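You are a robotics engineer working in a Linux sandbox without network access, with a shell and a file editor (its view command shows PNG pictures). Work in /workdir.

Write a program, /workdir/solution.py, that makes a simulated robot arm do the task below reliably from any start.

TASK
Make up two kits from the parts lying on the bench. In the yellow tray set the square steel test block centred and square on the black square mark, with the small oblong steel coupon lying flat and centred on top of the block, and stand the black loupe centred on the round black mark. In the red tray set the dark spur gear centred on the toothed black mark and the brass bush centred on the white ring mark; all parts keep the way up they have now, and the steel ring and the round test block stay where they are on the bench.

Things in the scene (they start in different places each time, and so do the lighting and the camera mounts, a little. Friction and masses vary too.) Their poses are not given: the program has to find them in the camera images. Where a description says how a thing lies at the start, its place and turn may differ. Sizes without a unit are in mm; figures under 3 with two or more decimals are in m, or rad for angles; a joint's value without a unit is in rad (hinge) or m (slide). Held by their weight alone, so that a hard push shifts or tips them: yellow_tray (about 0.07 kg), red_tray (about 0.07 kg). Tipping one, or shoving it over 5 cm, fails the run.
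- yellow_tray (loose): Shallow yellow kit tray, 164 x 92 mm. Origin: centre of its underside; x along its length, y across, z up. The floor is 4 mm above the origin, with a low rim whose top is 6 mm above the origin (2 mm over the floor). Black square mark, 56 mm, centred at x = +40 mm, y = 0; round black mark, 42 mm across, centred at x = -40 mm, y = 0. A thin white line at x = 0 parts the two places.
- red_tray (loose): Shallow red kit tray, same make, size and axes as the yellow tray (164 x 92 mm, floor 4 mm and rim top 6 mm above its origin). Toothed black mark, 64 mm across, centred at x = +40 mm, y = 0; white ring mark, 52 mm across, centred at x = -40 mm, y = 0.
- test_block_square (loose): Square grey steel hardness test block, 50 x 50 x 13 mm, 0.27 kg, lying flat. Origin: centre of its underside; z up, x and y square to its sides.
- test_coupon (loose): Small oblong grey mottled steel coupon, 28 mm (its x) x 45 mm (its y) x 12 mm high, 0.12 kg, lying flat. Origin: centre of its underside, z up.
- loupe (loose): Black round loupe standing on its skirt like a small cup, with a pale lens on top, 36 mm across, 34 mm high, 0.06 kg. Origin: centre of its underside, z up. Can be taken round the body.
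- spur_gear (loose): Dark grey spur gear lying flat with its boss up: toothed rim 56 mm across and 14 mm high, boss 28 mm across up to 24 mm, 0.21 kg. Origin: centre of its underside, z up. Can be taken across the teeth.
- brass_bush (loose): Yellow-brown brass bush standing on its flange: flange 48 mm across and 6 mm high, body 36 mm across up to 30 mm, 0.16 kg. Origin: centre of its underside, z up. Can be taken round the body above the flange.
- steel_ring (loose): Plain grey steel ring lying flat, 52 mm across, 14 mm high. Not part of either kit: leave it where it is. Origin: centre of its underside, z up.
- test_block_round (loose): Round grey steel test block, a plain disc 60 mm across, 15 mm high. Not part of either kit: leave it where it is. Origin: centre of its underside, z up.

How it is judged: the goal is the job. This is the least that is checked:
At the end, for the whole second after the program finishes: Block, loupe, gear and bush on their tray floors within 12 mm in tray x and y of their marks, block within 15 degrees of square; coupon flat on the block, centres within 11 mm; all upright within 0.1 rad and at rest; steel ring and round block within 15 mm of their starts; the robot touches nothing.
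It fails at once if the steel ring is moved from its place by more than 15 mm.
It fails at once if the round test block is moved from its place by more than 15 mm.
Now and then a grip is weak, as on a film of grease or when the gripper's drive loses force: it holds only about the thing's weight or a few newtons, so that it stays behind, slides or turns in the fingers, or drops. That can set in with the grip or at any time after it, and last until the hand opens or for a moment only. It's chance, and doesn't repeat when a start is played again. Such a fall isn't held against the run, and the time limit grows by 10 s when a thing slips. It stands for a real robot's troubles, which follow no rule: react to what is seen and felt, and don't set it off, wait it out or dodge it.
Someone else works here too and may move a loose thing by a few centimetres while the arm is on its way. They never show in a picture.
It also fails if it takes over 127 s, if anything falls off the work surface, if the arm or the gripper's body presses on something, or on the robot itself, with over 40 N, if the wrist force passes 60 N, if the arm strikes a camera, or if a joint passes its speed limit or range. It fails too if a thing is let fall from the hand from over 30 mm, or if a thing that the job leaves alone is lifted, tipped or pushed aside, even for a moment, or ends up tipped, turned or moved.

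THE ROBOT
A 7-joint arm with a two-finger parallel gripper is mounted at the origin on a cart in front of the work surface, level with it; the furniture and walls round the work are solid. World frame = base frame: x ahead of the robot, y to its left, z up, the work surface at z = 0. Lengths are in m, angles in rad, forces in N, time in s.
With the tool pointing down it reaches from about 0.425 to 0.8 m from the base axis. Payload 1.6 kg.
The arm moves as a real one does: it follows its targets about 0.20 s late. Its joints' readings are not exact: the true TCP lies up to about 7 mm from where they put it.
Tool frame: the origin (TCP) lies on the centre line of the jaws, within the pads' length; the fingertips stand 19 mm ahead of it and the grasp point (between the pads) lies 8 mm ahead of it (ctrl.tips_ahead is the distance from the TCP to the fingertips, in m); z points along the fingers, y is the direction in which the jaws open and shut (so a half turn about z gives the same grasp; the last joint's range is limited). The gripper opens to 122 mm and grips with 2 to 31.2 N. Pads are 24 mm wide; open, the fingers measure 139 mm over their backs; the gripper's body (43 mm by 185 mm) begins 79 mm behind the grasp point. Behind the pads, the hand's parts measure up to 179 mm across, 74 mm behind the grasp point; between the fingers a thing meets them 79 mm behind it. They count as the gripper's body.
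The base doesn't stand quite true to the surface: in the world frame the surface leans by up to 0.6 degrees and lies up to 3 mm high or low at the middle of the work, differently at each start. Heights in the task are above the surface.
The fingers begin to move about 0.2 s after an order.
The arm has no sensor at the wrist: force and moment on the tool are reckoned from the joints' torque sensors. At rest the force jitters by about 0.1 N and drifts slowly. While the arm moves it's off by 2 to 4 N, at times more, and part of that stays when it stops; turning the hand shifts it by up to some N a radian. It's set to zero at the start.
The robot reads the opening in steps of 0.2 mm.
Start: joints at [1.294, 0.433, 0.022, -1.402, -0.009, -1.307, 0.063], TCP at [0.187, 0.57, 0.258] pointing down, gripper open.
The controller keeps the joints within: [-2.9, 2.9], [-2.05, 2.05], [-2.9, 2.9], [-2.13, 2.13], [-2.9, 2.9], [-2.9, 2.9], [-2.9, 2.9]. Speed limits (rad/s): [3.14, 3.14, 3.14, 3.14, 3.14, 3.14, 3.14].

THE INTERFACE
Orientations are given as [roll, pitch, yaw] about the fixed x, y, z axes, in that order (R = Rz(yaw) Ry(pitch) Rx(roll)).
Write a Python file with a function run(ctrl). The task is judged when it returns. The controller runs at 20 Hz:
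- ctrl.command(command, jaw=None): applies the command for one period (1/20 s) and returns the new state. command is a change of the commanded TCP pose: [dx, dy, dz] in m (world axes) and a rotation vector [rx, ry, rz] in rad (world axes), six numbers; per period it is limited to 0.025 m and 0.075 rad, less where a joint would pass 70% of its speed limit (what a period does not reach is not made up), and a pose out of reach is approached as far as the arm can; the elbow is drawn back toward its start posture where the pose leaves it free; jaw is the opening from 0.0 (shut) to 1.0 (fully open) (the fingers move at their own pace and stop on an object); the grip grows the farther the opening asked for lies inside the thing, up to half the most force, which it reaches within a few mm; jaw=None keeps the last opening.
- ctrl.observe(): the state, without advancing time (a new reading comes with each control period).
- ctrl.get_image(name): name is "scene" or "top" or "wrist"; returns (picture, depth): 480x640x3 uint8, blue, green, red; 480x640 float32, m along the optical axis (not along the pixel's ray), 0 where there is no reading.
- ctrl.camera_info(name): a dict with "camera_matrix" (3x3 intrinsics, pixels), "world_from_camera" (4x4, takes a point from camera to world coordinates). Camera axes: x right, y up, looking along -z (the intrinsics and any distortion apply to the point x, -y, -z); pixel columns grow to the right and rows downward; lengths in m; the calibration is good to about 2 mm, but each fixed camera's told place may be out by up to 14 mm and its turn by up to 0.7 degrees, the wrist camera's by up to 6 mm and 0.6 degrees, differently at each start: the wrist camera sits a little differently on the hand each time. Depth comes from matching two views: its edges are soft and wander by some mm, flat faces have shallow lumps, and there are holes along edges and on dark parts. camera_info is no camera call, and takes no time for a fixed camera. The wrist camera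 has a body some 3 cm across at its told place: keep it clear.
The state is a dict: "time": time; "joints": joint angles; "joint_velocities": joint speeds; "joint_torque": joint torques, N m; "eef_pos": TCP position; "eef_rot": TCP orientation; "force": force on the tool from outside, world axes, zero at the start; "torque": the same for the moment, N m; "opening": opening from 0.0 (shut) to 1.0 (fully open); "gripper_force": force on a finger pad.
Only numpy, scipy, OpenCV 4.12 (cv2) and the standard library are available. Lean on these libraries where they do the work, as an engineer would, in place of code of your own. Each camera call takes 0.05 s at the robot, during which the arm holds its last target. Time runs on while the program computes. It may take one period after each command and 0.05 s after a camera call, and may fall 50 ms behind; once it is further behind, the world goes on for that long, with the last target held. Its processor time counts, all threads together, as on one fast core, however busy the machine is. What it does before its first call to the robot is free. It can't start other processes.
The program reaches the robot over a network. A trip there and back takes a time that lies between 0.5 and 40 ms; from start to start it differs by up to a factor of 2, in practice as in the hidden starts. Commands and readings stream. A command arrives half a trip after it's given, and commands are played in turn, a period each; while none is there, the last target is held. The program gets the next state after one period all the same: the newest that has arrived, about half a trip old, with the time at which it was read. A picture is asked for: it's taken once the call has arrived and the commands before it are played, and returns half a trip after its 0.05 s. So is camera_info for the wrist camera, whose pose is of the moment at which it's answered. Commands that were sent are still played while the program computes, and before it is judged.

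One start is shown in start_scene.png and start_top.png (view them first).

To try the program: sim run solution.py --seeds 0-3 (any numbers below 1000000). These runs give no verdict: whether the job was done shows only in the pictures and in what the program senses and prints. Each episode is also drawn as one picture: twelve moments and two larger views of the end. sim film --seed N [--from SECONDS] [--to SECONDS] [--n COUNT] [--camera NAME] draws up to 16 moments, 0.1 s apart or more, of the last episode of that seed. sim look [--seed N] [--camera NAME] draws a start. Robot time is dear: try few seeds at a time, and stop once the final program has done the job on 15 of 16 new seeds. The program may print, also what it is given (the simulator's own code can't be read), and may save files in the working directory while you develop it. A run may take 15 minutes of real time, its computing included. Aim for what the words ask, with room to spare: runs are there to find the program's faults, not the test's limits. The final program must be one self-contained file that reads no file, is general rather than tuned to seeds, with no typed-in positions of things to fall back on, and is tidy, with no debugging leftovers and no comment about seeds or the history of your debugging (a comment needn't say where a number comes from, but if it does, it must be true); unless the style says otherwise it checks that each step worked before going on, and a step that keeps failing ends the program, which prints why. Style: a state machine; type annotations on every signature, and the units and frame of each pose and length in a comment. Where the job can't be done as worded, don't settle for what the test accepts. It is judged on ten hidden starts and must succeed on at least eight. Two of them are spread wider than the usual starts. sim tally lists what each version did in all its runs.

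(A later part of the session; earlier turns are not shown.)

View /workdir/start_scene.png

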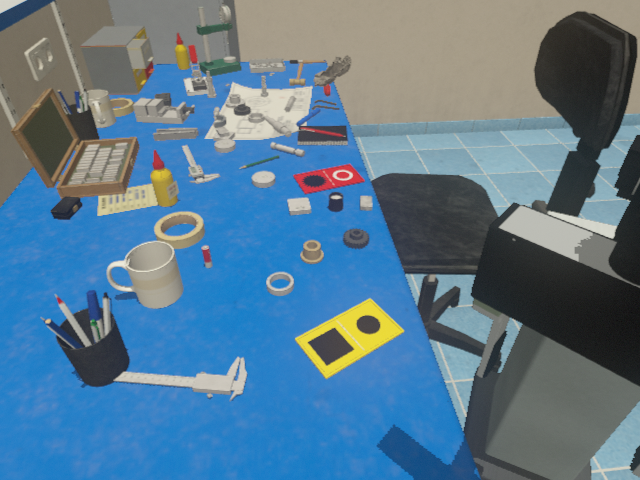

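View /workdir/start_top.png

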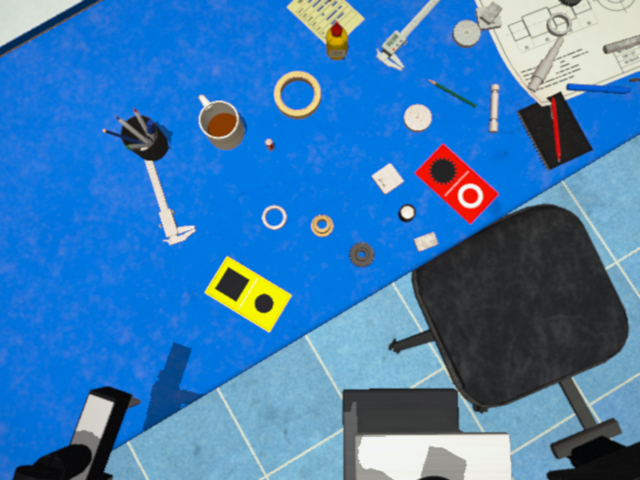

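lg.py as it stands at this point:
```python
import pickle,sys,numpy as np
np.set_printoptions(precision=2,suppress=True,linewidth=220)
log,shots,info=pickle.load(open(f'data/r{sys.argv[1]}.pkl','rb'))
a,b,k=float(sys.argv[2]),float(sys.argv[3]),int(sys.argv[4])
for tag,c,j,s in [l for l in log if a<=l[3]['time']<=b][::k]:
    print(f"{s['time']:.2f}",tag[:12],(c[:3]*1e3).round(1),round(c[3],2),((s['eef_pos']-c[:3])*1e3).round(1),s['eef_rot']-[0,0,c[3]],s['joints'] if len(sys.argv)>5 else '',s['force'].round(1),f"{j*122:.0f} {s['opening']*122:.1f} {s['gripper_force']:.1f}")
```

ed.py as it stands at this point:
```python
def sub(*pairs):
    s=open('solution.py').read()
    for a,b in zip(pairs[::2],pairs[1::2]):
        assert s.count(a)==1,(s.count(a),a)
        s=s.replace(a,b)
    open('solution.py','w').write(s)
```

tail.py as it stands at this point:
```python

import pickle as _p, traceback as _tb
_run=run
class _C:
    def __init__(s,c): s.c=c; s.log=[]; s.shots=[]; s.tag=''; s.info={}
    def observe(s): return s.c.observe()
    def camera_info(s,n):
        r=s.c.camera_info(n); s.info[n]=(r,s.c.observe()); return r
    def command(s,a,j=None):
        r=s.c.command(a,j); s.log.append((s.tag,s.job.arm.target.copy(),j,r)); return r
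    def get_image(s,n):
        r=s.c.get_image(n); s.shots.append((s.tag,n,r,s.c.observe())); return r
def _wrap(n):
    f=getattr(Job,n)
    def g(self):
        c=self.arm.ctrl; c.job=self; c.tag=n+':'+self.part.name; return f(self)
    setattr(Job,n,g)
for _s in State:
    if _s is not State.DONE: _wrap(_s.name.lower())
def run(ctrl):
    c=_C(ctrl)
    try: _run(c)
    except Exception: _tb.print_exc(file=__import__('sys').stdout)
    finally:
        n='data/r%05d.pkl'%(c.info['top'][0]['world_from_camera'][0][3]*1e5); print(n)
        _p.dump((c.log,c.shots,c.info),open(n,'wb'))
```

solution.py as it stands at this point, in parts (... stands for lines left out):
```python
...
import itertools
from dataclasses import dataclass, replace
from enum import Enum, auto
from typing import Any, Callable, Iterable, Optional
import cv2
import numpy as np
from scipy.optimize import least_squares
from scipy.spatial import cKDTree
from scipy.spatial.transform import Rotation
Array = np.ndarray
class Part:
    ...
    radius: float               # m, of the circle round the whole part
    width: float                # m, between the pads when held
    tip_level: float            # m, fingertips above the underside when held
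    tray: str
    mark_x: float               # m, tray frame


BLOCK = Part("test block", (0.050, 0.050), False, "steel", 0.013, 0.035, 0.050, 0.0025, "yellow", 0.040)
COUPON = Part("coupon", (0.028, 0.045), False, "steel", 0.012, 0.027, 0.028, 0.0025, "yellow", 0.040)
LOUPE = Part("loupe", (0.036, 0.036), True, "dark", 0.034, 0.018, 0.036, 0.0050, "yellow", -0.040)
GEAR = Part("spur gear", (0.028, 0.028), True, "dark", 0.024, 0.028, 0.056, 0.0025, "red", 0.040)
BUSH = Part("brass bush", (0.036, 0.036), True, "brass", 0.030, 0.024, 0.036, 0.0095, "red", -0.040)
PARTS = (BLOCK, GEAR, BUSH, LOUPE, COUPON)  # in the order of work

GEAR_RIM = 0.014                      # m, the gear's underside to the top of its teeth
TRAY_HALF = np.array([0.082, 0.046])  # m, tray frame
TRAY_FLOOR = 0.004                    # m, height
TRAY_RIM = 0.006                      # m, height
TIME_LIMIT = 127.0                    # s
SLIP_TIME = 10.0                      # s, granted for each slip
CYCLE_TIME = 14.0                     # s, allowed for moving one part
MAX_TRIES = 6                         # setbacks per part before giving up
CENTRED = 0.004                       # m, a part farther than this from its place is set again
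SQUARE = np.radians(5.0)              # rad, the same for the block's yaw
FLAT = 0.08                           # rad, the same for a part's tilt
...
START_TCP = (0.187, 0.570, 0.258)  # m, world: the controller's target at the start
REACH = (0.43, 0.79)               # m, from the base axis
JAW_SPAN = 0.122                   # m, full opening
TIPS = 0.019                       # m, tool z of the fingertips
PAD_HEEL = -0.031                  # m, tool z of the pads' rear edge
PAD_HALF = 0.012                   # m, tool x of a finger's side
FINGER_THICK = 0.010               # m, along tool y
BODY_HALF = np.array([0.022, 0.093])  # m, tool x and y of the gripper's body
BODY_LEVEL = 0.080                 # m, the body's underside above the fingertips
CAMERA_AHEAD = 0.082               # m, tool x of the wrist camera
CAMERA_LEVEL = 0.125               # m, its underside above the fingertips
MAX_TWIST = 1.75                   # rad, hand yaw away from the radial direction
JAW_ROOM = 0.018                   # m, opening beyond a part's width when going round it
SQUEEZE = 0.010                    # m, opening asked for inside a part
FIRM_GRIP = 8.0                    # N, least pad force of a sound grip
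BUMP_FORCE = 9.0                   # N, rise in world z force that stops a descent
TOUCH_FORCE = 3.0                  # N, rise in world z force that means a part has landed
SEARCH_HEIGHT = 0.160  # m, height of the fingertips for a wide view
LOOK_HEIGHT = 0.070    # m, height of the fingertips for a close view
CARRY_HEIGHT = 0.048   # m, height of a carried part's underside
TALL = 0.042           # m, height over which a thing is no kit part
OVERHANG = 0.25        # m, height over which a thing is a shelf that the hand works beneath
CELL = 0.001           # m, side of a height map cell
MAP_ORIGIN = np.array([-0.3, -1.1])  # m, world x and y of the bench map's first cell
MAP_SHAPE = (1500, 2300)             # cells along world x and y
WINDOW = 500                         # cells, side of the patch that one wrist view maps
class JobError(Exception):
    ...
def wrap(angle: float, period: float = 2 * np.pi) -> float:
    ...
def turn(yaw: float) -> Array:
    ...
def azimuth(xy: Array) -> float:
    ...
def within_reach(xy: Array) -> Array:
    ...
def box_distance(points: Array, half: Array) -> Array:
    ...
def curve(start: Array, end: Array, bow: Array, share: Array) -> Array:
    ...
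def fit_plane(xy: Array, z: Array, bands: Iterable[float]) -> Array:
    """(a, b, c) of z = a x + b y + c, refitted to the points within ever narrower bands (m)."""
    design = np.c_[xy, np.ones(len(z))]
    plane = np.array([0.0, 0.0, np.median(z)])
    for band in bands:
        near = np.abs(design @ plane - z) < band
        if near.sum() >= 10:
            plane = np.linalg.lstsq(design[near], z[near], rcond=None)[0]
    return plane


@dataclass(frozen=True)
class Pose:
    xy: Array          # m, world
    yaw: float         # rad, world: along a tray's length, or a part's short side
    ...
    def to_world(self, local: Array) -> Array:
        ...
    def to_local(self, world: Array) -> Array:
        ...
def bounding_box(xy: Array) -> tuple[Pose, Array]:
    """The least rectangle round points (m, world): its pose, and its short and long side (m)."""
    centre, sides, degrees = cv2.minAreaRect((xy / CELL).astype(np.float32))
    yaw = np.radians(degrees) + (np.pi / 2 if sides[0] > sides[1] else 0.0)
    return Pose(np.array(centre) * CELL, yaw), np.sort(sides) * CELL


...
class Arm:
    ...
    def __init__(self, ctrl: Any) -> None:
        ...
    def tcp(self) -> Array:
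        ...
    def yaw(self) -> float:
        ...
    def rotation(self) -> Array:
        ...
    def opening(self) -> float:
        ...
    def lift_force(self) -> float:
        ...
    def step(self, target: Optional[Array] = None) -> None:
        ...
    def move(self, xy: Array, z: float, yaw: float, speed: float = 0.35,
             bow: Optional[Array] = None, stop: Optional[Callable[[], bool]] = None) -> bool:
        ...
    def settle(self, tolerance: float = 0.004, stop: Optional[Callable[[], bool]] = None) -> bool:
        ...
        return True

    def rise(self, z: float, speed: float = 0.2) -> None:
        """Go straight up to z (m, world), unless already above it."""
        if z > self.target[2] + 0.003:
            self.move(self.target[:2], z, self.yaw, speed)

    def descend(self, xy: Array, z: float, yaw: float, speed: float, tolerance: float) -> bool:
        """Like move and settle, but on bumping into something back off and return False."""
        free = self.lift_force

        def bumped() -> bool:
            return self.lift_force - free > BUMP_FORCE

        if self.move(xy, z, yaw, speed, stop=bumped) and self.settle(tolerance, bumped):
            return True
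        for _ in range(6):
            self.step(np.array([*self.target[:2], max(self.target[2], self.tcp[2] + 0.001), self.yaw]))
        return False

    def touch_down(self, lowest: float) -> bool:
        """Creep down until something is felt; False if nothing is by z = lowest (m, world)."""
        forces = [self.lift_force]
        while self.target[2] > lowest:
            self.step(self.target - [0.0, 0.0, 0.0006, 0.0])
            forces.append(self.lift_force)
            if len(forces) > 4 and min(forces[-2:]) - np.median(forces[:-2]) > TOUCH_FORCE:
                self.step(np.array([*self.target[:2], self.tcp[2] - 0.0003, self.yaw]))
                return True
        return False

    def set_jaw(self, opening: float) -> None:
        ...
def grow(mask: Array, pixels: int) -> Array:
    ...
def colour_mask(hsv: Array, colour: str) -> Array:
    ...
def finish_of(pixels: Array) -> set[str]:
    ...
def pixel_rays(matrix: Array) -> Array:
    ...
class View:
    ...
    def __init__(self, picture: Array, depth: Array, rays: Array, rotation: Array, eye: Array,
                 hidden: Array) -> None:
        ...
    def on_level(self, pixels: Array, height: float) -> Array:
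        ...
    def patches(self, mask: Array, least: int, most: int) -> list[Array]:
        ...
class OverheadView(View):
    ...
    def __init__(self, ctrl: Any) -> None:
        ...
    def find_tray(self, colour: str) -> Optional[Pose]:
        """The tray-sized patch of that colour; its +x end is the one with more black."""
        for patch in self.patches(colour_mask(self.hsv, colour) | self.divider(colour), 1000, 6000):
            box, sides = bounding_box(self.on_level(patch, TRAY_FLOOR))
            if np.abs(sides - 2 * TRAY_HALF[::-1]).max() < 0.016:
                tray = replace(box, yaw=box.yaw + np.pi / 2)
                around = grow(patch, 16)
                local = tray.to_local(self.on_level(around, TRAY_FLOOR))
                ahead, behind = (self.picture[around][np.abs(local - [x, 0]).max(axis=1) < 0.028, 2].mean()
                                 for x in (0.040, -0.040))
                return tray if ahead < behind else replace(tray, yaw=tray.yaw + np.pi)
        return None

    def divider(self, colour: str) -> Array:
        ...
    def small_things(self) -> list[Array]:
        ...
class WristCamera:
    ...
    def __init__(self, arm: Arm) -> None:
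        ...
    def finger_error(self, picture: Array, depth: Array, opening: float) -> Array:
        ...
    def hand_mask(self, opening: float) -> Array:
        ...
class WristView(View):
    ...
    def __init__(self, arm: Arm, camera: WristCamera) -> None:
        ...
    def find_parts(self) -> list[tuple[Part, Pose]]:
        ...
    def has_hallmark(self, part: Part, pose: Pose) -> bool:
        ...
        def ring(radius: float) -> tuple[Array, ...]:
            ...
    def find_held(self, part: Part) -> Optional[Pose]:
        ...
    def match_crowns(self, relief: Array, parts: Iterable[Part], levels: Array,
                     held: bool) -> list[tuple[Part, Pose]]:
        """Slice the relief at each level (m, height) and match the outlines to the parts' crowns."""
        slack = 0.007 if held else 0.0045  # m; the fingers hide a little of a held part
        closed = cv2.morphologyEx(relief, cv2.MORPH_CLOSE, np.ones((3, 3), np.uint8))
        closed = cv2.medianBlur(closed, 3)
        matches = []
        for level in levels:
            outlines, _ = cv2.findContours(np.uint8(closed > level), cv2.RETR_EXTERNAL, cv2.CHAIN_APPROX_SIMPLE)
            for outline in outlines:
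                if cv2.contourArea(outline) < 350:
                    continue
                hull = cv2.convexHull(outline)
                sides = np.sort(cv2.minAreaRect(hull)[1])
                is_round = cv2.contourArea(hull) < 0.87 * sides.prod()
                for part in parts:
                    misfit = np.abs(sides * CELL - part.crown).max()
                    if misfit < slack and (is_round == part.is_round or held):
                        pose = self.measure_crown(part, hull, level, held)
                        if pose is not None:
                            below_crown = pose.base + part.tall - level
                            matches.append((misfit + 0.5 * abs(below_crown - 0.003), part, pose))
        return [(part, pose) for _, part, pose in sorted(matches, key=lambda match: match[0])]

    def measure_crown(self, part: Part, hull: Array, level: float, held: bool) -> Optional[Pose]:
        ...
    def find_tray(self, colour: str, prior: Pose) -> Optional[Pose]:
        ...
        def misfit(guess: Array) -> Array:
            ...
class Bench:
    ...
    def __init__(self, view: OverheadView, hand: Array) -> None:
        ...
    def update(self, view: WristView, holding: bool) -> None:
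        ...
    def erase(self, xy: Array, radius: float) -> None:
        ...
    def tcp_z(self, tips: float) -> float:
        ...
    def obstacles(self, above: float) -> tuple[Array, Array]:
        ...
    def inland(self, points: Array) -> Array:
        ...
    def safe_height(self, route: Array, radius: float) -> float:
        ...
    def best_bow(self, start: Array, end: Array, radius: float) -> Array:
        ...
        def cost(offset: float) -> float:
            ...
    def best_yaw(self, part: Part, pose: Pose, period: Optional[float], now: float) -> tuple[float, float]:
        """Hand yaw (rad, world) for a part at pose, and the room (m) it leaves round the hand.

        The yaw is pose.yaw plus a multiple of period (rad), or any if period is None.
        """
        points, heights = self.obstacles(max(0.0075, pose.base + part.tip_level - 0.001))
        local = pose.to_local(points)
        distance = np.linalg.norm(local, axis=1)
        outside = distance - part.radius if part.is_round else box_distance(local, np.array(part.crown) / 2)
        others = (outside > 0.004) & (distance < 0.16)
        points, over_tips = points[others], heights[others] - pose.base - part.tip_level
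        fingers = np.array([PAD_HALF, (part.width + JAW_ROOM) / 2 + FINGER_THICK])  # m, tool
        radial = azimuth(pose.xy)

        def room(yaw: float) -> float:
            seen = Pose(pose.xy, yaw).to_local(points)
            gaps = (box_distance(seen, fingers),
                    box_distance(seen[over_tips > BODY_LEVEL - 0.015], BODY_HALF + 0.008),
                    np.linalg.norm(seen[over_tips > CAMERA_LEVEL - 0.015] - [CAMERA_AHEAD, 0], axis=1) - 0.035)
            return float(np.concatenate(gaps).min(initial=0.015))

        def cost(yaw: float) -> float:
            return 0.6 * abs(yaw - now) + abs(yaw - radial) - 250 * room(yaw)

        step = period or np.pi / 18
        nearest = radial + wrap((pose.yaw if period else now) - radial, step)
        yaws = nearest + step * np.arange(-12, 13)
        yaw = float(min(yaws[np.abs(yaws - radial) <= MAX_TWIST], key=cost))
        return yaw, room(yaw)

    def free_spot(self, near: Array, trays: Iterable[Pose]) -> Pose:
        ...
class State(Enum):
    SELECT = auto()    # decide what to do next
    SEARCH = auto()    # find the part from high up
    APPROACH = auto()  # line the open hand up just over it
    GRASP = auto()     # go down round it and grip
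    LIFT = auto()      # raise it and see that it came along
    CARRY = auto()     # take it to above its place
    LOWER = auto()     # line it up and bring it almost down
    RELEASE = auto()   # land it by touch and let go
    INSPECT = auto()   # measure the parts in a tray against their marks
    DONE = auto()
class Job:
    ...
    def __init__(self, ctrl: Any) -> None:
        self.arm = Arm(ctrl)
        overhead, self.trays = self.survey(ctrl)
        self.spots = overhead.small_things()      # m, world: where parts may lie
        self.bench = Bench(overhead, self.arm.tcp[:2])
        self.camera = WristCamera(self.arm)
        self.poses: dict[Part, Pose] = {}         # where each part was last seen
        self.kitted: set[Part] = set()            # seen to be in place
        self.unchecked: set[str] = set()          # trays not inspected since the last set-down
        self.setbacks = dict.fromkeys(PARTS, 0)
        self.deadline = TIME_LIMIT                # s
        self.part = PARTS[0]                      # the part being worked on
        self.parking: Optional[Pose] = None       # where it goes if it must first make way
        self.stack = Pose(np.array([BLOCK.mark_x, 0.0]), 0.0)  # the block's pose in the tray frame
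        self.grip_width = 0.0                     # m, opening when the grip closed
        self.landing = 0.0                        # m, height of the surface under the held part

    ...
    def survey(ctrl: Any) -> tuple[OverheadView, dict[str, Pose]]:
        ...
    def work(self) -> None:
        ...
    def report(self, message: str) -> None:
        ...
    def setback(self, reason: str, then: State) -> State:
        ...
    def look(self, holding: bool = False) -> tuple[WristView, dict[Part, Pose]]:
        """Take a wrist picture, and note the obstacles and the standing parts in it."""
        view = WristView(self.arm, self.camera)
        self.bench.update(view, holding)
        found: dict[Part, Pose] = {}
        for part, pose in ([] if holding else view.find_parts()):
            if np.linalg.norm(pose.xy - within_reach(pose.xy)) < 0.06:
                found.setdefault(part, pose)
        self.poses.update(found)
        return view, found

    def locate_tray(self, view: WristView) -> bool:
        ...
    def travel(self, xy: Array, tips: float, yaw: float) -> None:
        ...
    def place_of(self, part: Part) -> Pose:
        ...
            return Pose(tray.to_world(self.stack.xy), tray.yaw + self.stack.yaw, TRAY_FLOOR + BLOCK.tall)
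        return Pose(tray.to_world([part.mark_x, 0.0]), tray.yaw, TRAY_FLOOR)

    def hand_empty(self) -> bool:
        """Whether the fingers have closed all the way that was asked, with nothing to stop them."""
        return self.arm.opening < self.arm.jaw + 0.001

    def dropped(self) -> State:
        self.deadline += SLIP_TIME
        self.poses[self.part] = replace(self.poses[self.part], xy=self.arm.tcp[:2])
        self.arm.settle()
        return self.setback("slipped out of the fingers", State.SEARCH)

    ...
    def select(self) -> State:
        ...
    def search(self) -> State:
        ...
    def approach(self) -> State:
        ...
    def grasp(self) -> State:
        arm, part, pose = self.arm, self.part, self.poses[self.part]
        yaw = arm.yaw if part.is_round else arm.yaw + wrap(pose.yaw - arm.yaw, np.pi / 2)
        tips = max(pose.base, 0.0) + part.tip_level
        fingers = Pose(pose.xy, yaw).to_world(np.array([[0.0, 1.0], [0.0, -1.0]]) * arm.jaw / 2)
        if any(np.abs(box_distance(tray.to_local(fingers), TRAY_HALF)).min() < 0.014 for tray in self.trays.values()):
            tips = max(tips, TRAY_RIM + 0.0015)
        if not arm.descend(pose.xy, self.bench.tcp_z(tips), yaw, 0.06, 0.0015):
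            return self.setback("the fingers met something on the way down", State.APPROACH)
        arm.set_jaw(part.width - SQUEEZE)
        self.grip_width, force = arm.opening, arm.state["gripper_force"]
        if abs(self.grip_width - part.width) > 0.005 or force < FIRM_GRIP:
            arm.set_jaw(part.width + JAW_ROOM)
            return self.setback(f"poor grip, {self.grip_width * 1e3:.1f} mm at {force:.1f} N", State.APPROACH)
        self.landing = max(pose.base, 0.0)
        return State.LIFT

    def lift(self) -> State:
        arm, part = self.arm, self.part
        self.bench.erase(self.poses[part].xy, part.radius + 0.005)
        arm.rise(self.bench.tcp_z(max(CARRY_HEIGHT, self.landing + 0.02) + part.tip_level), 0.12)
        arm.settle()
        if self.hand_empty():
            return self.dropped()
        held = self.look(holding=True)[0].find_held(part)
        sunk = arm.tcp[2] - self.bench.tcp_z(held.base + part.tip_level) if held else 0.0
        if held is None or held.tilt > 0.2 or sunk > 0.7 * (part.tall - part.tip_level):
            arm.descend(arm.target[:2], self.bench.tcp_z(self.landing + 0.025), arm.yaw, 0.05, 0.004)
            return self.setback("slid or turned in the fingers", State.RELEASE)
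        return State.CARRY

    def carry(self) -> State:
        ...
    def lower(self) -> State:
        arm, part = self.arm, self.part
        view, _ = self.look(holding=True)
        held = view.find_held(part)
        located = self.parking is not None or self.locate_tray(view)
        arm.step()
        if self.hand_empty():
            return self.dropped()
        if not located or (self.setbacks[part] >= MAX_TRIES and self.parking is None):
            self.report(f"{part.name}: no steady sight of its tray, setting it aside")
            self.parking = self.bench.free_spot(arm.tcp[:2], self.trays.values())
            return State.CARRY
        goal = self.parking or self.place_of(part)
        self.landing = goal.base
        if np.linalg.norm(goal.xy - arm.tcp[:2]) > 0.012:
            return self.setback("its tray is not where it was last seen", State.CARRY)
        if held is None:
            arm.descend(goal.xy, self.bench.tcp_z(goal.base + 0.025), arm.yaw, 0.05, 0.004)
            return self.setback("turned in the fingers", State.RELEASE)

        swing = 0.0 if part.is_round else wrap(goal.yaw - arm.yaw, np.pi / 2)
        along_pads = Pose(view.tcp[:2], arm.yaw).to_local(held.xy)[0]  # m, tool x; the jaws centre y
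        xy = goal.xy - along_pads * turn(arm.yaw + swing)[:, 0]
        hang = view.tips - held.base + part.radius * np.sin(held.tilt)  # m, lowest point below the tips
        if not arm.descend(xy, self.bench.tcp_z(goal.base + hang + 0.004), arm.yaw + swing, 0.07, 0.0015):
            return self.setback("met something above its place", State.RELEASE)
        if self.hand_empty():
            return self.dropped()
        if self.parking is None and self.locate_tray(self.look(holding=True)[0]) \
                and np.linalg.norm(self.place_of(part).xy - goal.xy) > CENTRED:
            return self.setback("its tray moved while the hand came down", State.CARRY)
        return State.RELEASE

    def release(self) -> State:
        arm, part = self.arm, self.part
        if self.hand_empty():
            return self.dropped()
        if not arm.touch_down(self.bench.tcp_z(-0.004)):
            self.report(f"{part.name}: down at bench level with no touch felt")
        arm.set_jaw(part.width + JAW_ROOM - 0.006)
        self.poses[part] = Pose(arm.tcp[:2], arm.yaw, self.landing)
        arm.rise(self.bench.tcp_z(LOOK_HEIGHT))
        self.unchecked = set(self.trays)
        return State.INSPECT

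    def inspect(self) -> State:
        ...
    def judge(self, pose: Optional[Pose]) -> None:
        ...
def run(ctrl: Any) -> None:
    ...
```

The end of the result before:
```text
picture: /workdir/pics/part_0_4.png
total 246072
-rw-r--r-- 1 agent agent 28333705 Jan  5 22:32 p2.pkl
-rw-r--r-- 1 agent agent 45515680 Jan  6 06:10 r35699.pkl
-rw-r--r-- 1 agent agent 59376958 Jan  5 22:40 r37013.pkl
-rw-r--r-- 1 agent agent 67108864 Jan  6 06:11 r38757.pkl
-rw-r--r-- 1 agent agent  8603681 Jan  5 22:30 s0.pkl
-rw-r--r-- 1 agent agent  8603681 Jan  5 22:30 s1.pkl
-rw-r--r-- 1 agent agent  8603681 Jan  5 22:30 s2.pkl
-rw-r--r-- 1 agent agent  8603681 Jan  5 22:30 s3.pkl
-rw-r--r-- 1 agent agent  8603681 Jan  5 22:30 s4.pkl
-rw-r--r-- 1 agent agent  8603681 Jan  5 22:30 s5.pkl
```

```bash
cd /workdir; python3 lg.py 35699 24.2 26.4 2
```

View /workdir/pics/part_0_4.png

```text
24.23 release:spur [452.6 522.2  31. ] 0.76 [0.1 0.2 0.9] [-3.14 -0.   -0.  ]  [ 1.4 -1.2  0.5] 46 54.9 15.6
24.32 release:spur [452.6 522.2  29.8] 0.76 [0.  0.2 1.3] [-3.14 -0.   -0.  ]  [ 1.2 -1.1  0.2] 46 54.9 15.6
24.43 release:spur [452.6 522.2  28.6] 0.76 [-0.1  0.2  1.4] [-3.14 -0.   -0.  ]  [ 1.2 -0.4  0.1] 46 54.9 15.6
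24.52 release:spur [452.6 522.2  27.4] 0.76 [-0.1  0.2  1.4] [-3.14 -0.   -0.01]  [ 1.2 -0.4 -0.1] 46 54.9 15.6
24.62 release:spur [452.6 522.2  26.2] 0.76 [-0.1  0.1  1.4] [-3.14 -0.   -0.  ]  [ 1.2 -0.8 -0.4] 46 54.9 15.6
24.73 release:spur [452.6 522.2  25. ] 0.76 [-0.1  0.2  2.5] [ 3.14  0.   -0.  ]  [ 1.  -1.2  3. ] 46 54.9 15.6
24.82 release:spur [452.6 522.2  23.8] 0.76 [-0.1  0.2  3.7] [ 3.14  0.   -0.  ]  [ 1.2 -1.   5.2] 46 54.9 15.6
24.93 release:spur [452.6 522.2  27.2] 0.76 [-0.1  0.2  0.3] [ 3.14  0.   -0.  ]  [ 0.3 -1.7  7.5] 68 54.9 15.6
25.02 release:spur [452.6 522.2  27.2] 0.76 [-0.1  0.2  0.3] [ 3.14  0.   -0.  ]  [ 0.3 -1.7  7.6] 68 54.9 15.6
25.12 release:spur [452.6 522.2  27.2] 0.76 [ 0.2  0.3 -0.2] [ 3.14 -0.   -0.  ]  [ 1.9 -1.2  3.4] 68 57.3 0.0
25.23 release:spur [452.6 522.2  27.2] 0.76 [ 1.3 -0.  -0.5] [-3.14 -0.   -0.01]  [0.9 0.1 2.8] 68 66.5 0.6
25.32 release:spur [452.6 522.2  27.2] 0.76 [ 1.5 -0.1 -0.7] [ 3.14 -0.   -0.01]  [ 1.3 -0.7  2.2] 68 67.6 10.0
25.43 release:spur [452.6 522.2  27.2] 0.76 [ 1.5 -0.1 -0.7] [ 3.14 -0.   -0.01]  [ 1.6 -0.3  2.1] 68 67.8 10.9
25.52 release:spur [452.6 522.2  32.3] 0.76 [ 1.1 -0.3 -5.8] [ 3.14 -0.   -0.01]  [1.8 0.1 2.1] 68 67.8 11.0
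25.62 release:spur [452.6 522.2  46. ] 0.76 [ -0.8  -1.5 -19.4] [ 3.14  0.01 -0.  ]  [2.3 0.7 2.8] 68 67.8 11.5
25.73 release:spur [452.6 522.2  63.9] 0.76 [ -5.4  -5.5 -35.5] [ 3.14  0.02 -0.  ]  [ 2.  -0.3 -3.2] 68 67.8 11.1
25.82 release:spur [452.6 522.2  80.3] 0.76 [ -5.4  -5.1 -36.8] [ 3.14  0.03 -0.  ]  [ 2.1 -0.5 -1.4] 68 67.8 11.0
25.93 release:spur [452.6 522.2  90.1] 0.76 [ -1.1   0.7 -25.3] [ 3.14  0.   -0.  ]  [ 2.8  0.6 -0.1] 68 67.8 10.9
26.02 inspect:spur [451.4 521.1  91.8] 0.76 [ -0.1   2.6 -12. ] [ 3.14 -0.   -0.  ]  [ 2.  -0.1 -0.5] 122 67.8 11.0
26.12 inspect:spur [442.8 512.4  94.9] 0.76 [ 8.   9.6 -7.6] [ 3.14 -0.   -0.  ]  [ 2.9 -1.4 -1.8] 122 67.8 11.1
26.23 inspect:spur [428.2 497.7 100. ] 0.76 [18.7 20.1 -6.6] [-3.14 -0.01 -0.  ]  [ 3.2  1.1 -1.8] 122 68.0 15.7
26.32 inspect:spur [412.4 481.8 105.6] 0.76 [24.2 24.2 -7.6] [-3.14 -0.   -0.01]  [ 3.  -0.  -1.7] 122 68.0 15.8
```

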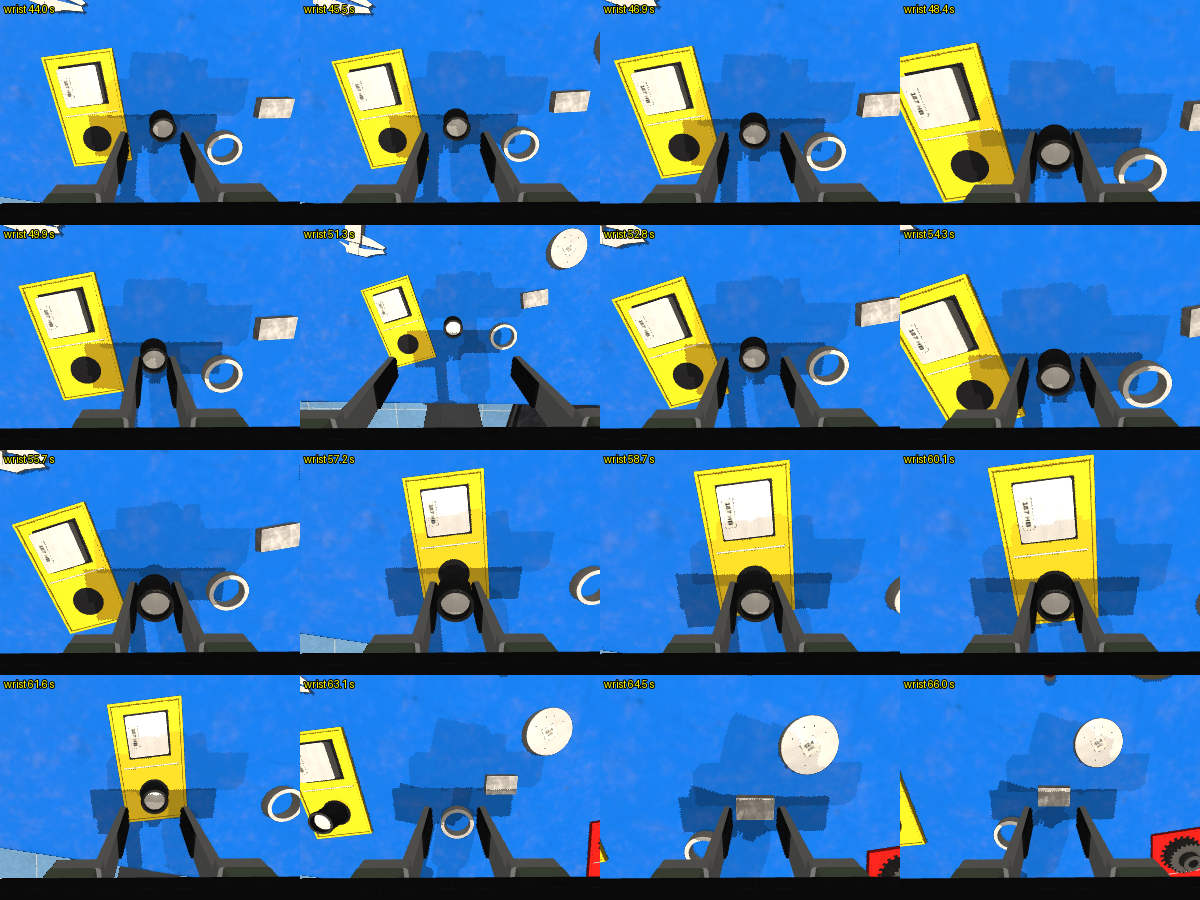

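```bash
cd /workdir; python3 - <<'E'
from ed import sub
sub('0.035, 0.050, 0.0025,','0.035, 0.050, 0.0035,','0.027, 0.028, 0.0025,','0.027, 0.028, 0.0030,','0.028, 0.056, 0.0025,','0.028, 0.056, 0.0040,',
"along a tray's length, or a part's short side","along the thing's long side",
'(np.pi / 2 if sides[0] > sides[1] else 0.0)','(np.pi / 2 if sides[0] < sides[1] else 0.0)',
'''            box, sides = bounding_box(self.on_level(patch, TRAY_FLOOR))''','''            tray, sides = bounding_box(self.on_level(patch, TRAY_FLOOR))''',
'''                tray = replace(box, yaw=box.yaw + np.pi / 2)
''','',
'np.array(part.crown) / 2)','np.flip(part.crown) / 2)',
'''        slack = 0.007 if held else 0.0045  # m; the fingers hide a little of a held part
''','''        slack = 0.007 if held else 0.0045  # m
''',
'''                    misfit = np.abs(sides * CELL - part.crown).max()
''','''                    visible = np.minimum(part.crown, [part.width - PAD_SHADE * held, np.inf])  # m
                    misfit = np.abs(sides * CELL - visible).max()
''',
'SQUEEZE = ','''LET_GO = 0.006                     # m, the same when letting go: little, or the fingers wedge in a tray
PAD_SHADE = 0.005                  # m, of a held part's width that is masked out with the fingers
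SQUEEZE = ''',
'''    def descend(self, xy''','''    def ease_up(self) -> None:
        """Start upward slowly: a brisk reversal swings the hand sideways by several millimetres."""
        start = self.tcp[2]
        while self.tcp[2] < start + 0.003 and self.target[2] < start + 0.02:
            self.step(self.target + [0.0, 0.0, 0.001, 0.0])

    def descend(self, xy''',
'''        arm.set_jaw(part.width + JAW_ROOM - 0.006)
        self.poses[part] = Pose(arm.tcp[:2], arm.yaw, self.landing)
''','''        self.let_go()
        self.poses[part] = Pose(arm.tcp[:2], arm.yaw, self.landing)
''',
'''        self.grip_width, force = arm.opening, arm.state["gripper_force"]
        if abs(self.grip_width - part.width) > 0.005 or force < FIRM_GRIP:
            arm.set_jaw(part.width + JAW_ROOM)
            return self.setback(f"poor grip, {self.grip_width * 1e3''','''        width, force = arm.opening, arm.state["gripper_force"]
        if abs(width - part.width) > 0.005 or force < FIRM_GRIP:
            self.let_go()
            return self.setback(f"poor grip, {width * 1e3''',
'''        self.grip_width = 0.0                     # m, opening when the grip closed
''','',
'''    def dropped(self)''','''    def let_go(self) -> None:
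        """Free a part that stands on something, and open wider once the tips are over the tray rim."""
        arm, width = self.arm, self.arm.opening
        for gap in (LET_GO, LET_GO / 2, LET_GO / 4):
            arm.set_jaw(width + gap)
            if arm.state["gripper_force"] < TOUCH_FORCE:
                break
        else:
            raise JobError(f"the fingers do not come free of the {self.part.name}")
        arm.ease_up()
        arm.jaw = width + JAW_ROOM - LET_GO

    def dropped(self)''',
'''        arm.rise(self.bench.tcp_z(max(CARRY_HEIGHT, self.landing''','''        arm.ease_up()
        arm.rise(self.bench.tcp_z(max(CARRY_HEIGHT, self.landing''',
'self.tcp[2] - 0.0003, self.yaw','self.tcp[2] + 0.0003, self.yaw',
'arm.tcp[:2]) > 0.012:','arm.tcp[:2]) > 0.02:',
'''        self.poses.update(found)
''','''        self.poses.update(found)
''')
s=open('tail.py').read()
s=s.replace("_p.dump((c.log,c.shots,c.info),open(n,'wb'))","""_p.dump((c.log,[],c.info),open(n,'wb'))
        for i in range(0,len(c.shots),25): _p.dump(c.shots[i:i+25],open(n+'.%d'%(i//25),'wb'))""")
open('tail.py','w').write(s)
s=open('rep.py').read()
s=s.replace("    w=[s for","    import glob;shots=sum([pickle.load(open(g,'rb')) for g in sorted(glob.glob(f'data/r{n}.pkl.*'))],[])\n    w=[s for")
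open('rep.py','w').write(s)
E
rm data/r*; df -h . | tail -1; cat solution.py tail.py > dev.py; sim run dev.py --seeds 3-5
```

```text
/dev/vda        252G  2.0G   80G   3% /
seed 3: ran (95.11 s, 0.43 s of it while the program computed)
  peaks (forces smoothed over 0.04 s; joint_speed as a share of its limit): {'wrist_N': 8.92, 'joint_speed': 0.3}; upsets: ['test_block_square was moved 25 mm at 2.6 s']
  printed:
      17.7 s  test block: in place, 3.9 mm off centre, skew 0.8 deg, tilt 0.00 rad
      31.2 s  spur gear: in place, 1.6 mm off centre, skew 0.0 deg, tilt 0.00 rad
      42.8 s  brass bush: in place, 1.2 mm off centre, skew 0.0 deg, tilt 0.01 rad
      67.4 s  test block: not in place: 4.0 mm off centre, skew 0.1 deg, tilt 0.00 rad
      67.4 s  loupe: in place, 1.9 mm off centre, skew 0.0 deg, tilt 0.00 rad
      79.9 s  test block: in place, 2.2 mm off centre, skew 0.0 deg, tilt 0.00 rad
      90.9 s  coupon: in place, 2.7 mm off centre, skew 0.0 deg, tilt 0.00 rad
      93.6 s  both kits are made up
    data/r37013.pkl
seed 4: ran (71.33 s, 1.09 s of it while the program computed)
  peaks (forces smoothed over 0.04 s; joint_speed as a share of its limit): {'wrist_N': 9.19, 'joint_speed': 0.27}
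  printed:
      16.4 s  test block: in place, 0.4 mm off centre, skew 0.3 deg, tilt 0.00 rad
      29.8 s  spur gear: in place, 1.8 mm off centre, skew 0.0 deg, tilt 0.00 rad
      41.4 s  brass bush: in place, 1.4 mm off centre, skew 0.0 deg, tilt 0.00 rad
      53.3 s  loupe: in place, 0.6 mm off centre, skew 0.0 deg, tilt 0.02 rad
      67.3 s  coupon: in place, 0.1 mm off centre, skew 0.0 deg, tilt 0.00 rad
      69.9 s  both kits are made up
    data/r38757.pkl
seed 5: ran (79.47 s, 1.05 s of it while the program computed)
  peaks (forces smoothed over 0.04 s; joint_speed as a share of its limit): {'wrist_N': 9.34, 'joint_speed': 0.37}
  printed:
      16.6 s  test block: in place, 0.4 mm off centre, skew 0.9 deg, tilt 0.00 rad
      22.6 s  spur gear: slipped out of the fingers
      35.7 s  spur gear: in place, 1.2 mm off centre, skew 0.0 deg, tilt 0.01 rad
      48.5 s  brass bush: in place, 0.4 mm off centre, skew 0.0 deg, tilt 0.00 rad
      64.5 s  loupe: in place, 1.4 mm off centre, skew 0.0 deg, tilt 0.02 rad
      75.4 s  coupon: in place, 0.9 mm off centre, skew 0.0 deg, tilt 0.00 rad
      78.0 s  both kits are made up
    data/r35699.pkl
seed 3 drawn, picture: /workdir/pics/film_15_3.png
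seed 4 drawn, picture: /workdir/pics/film_15_4.png
seed 5 drawn, picture: /workdir/pics/film_15_5.png
3 run
```

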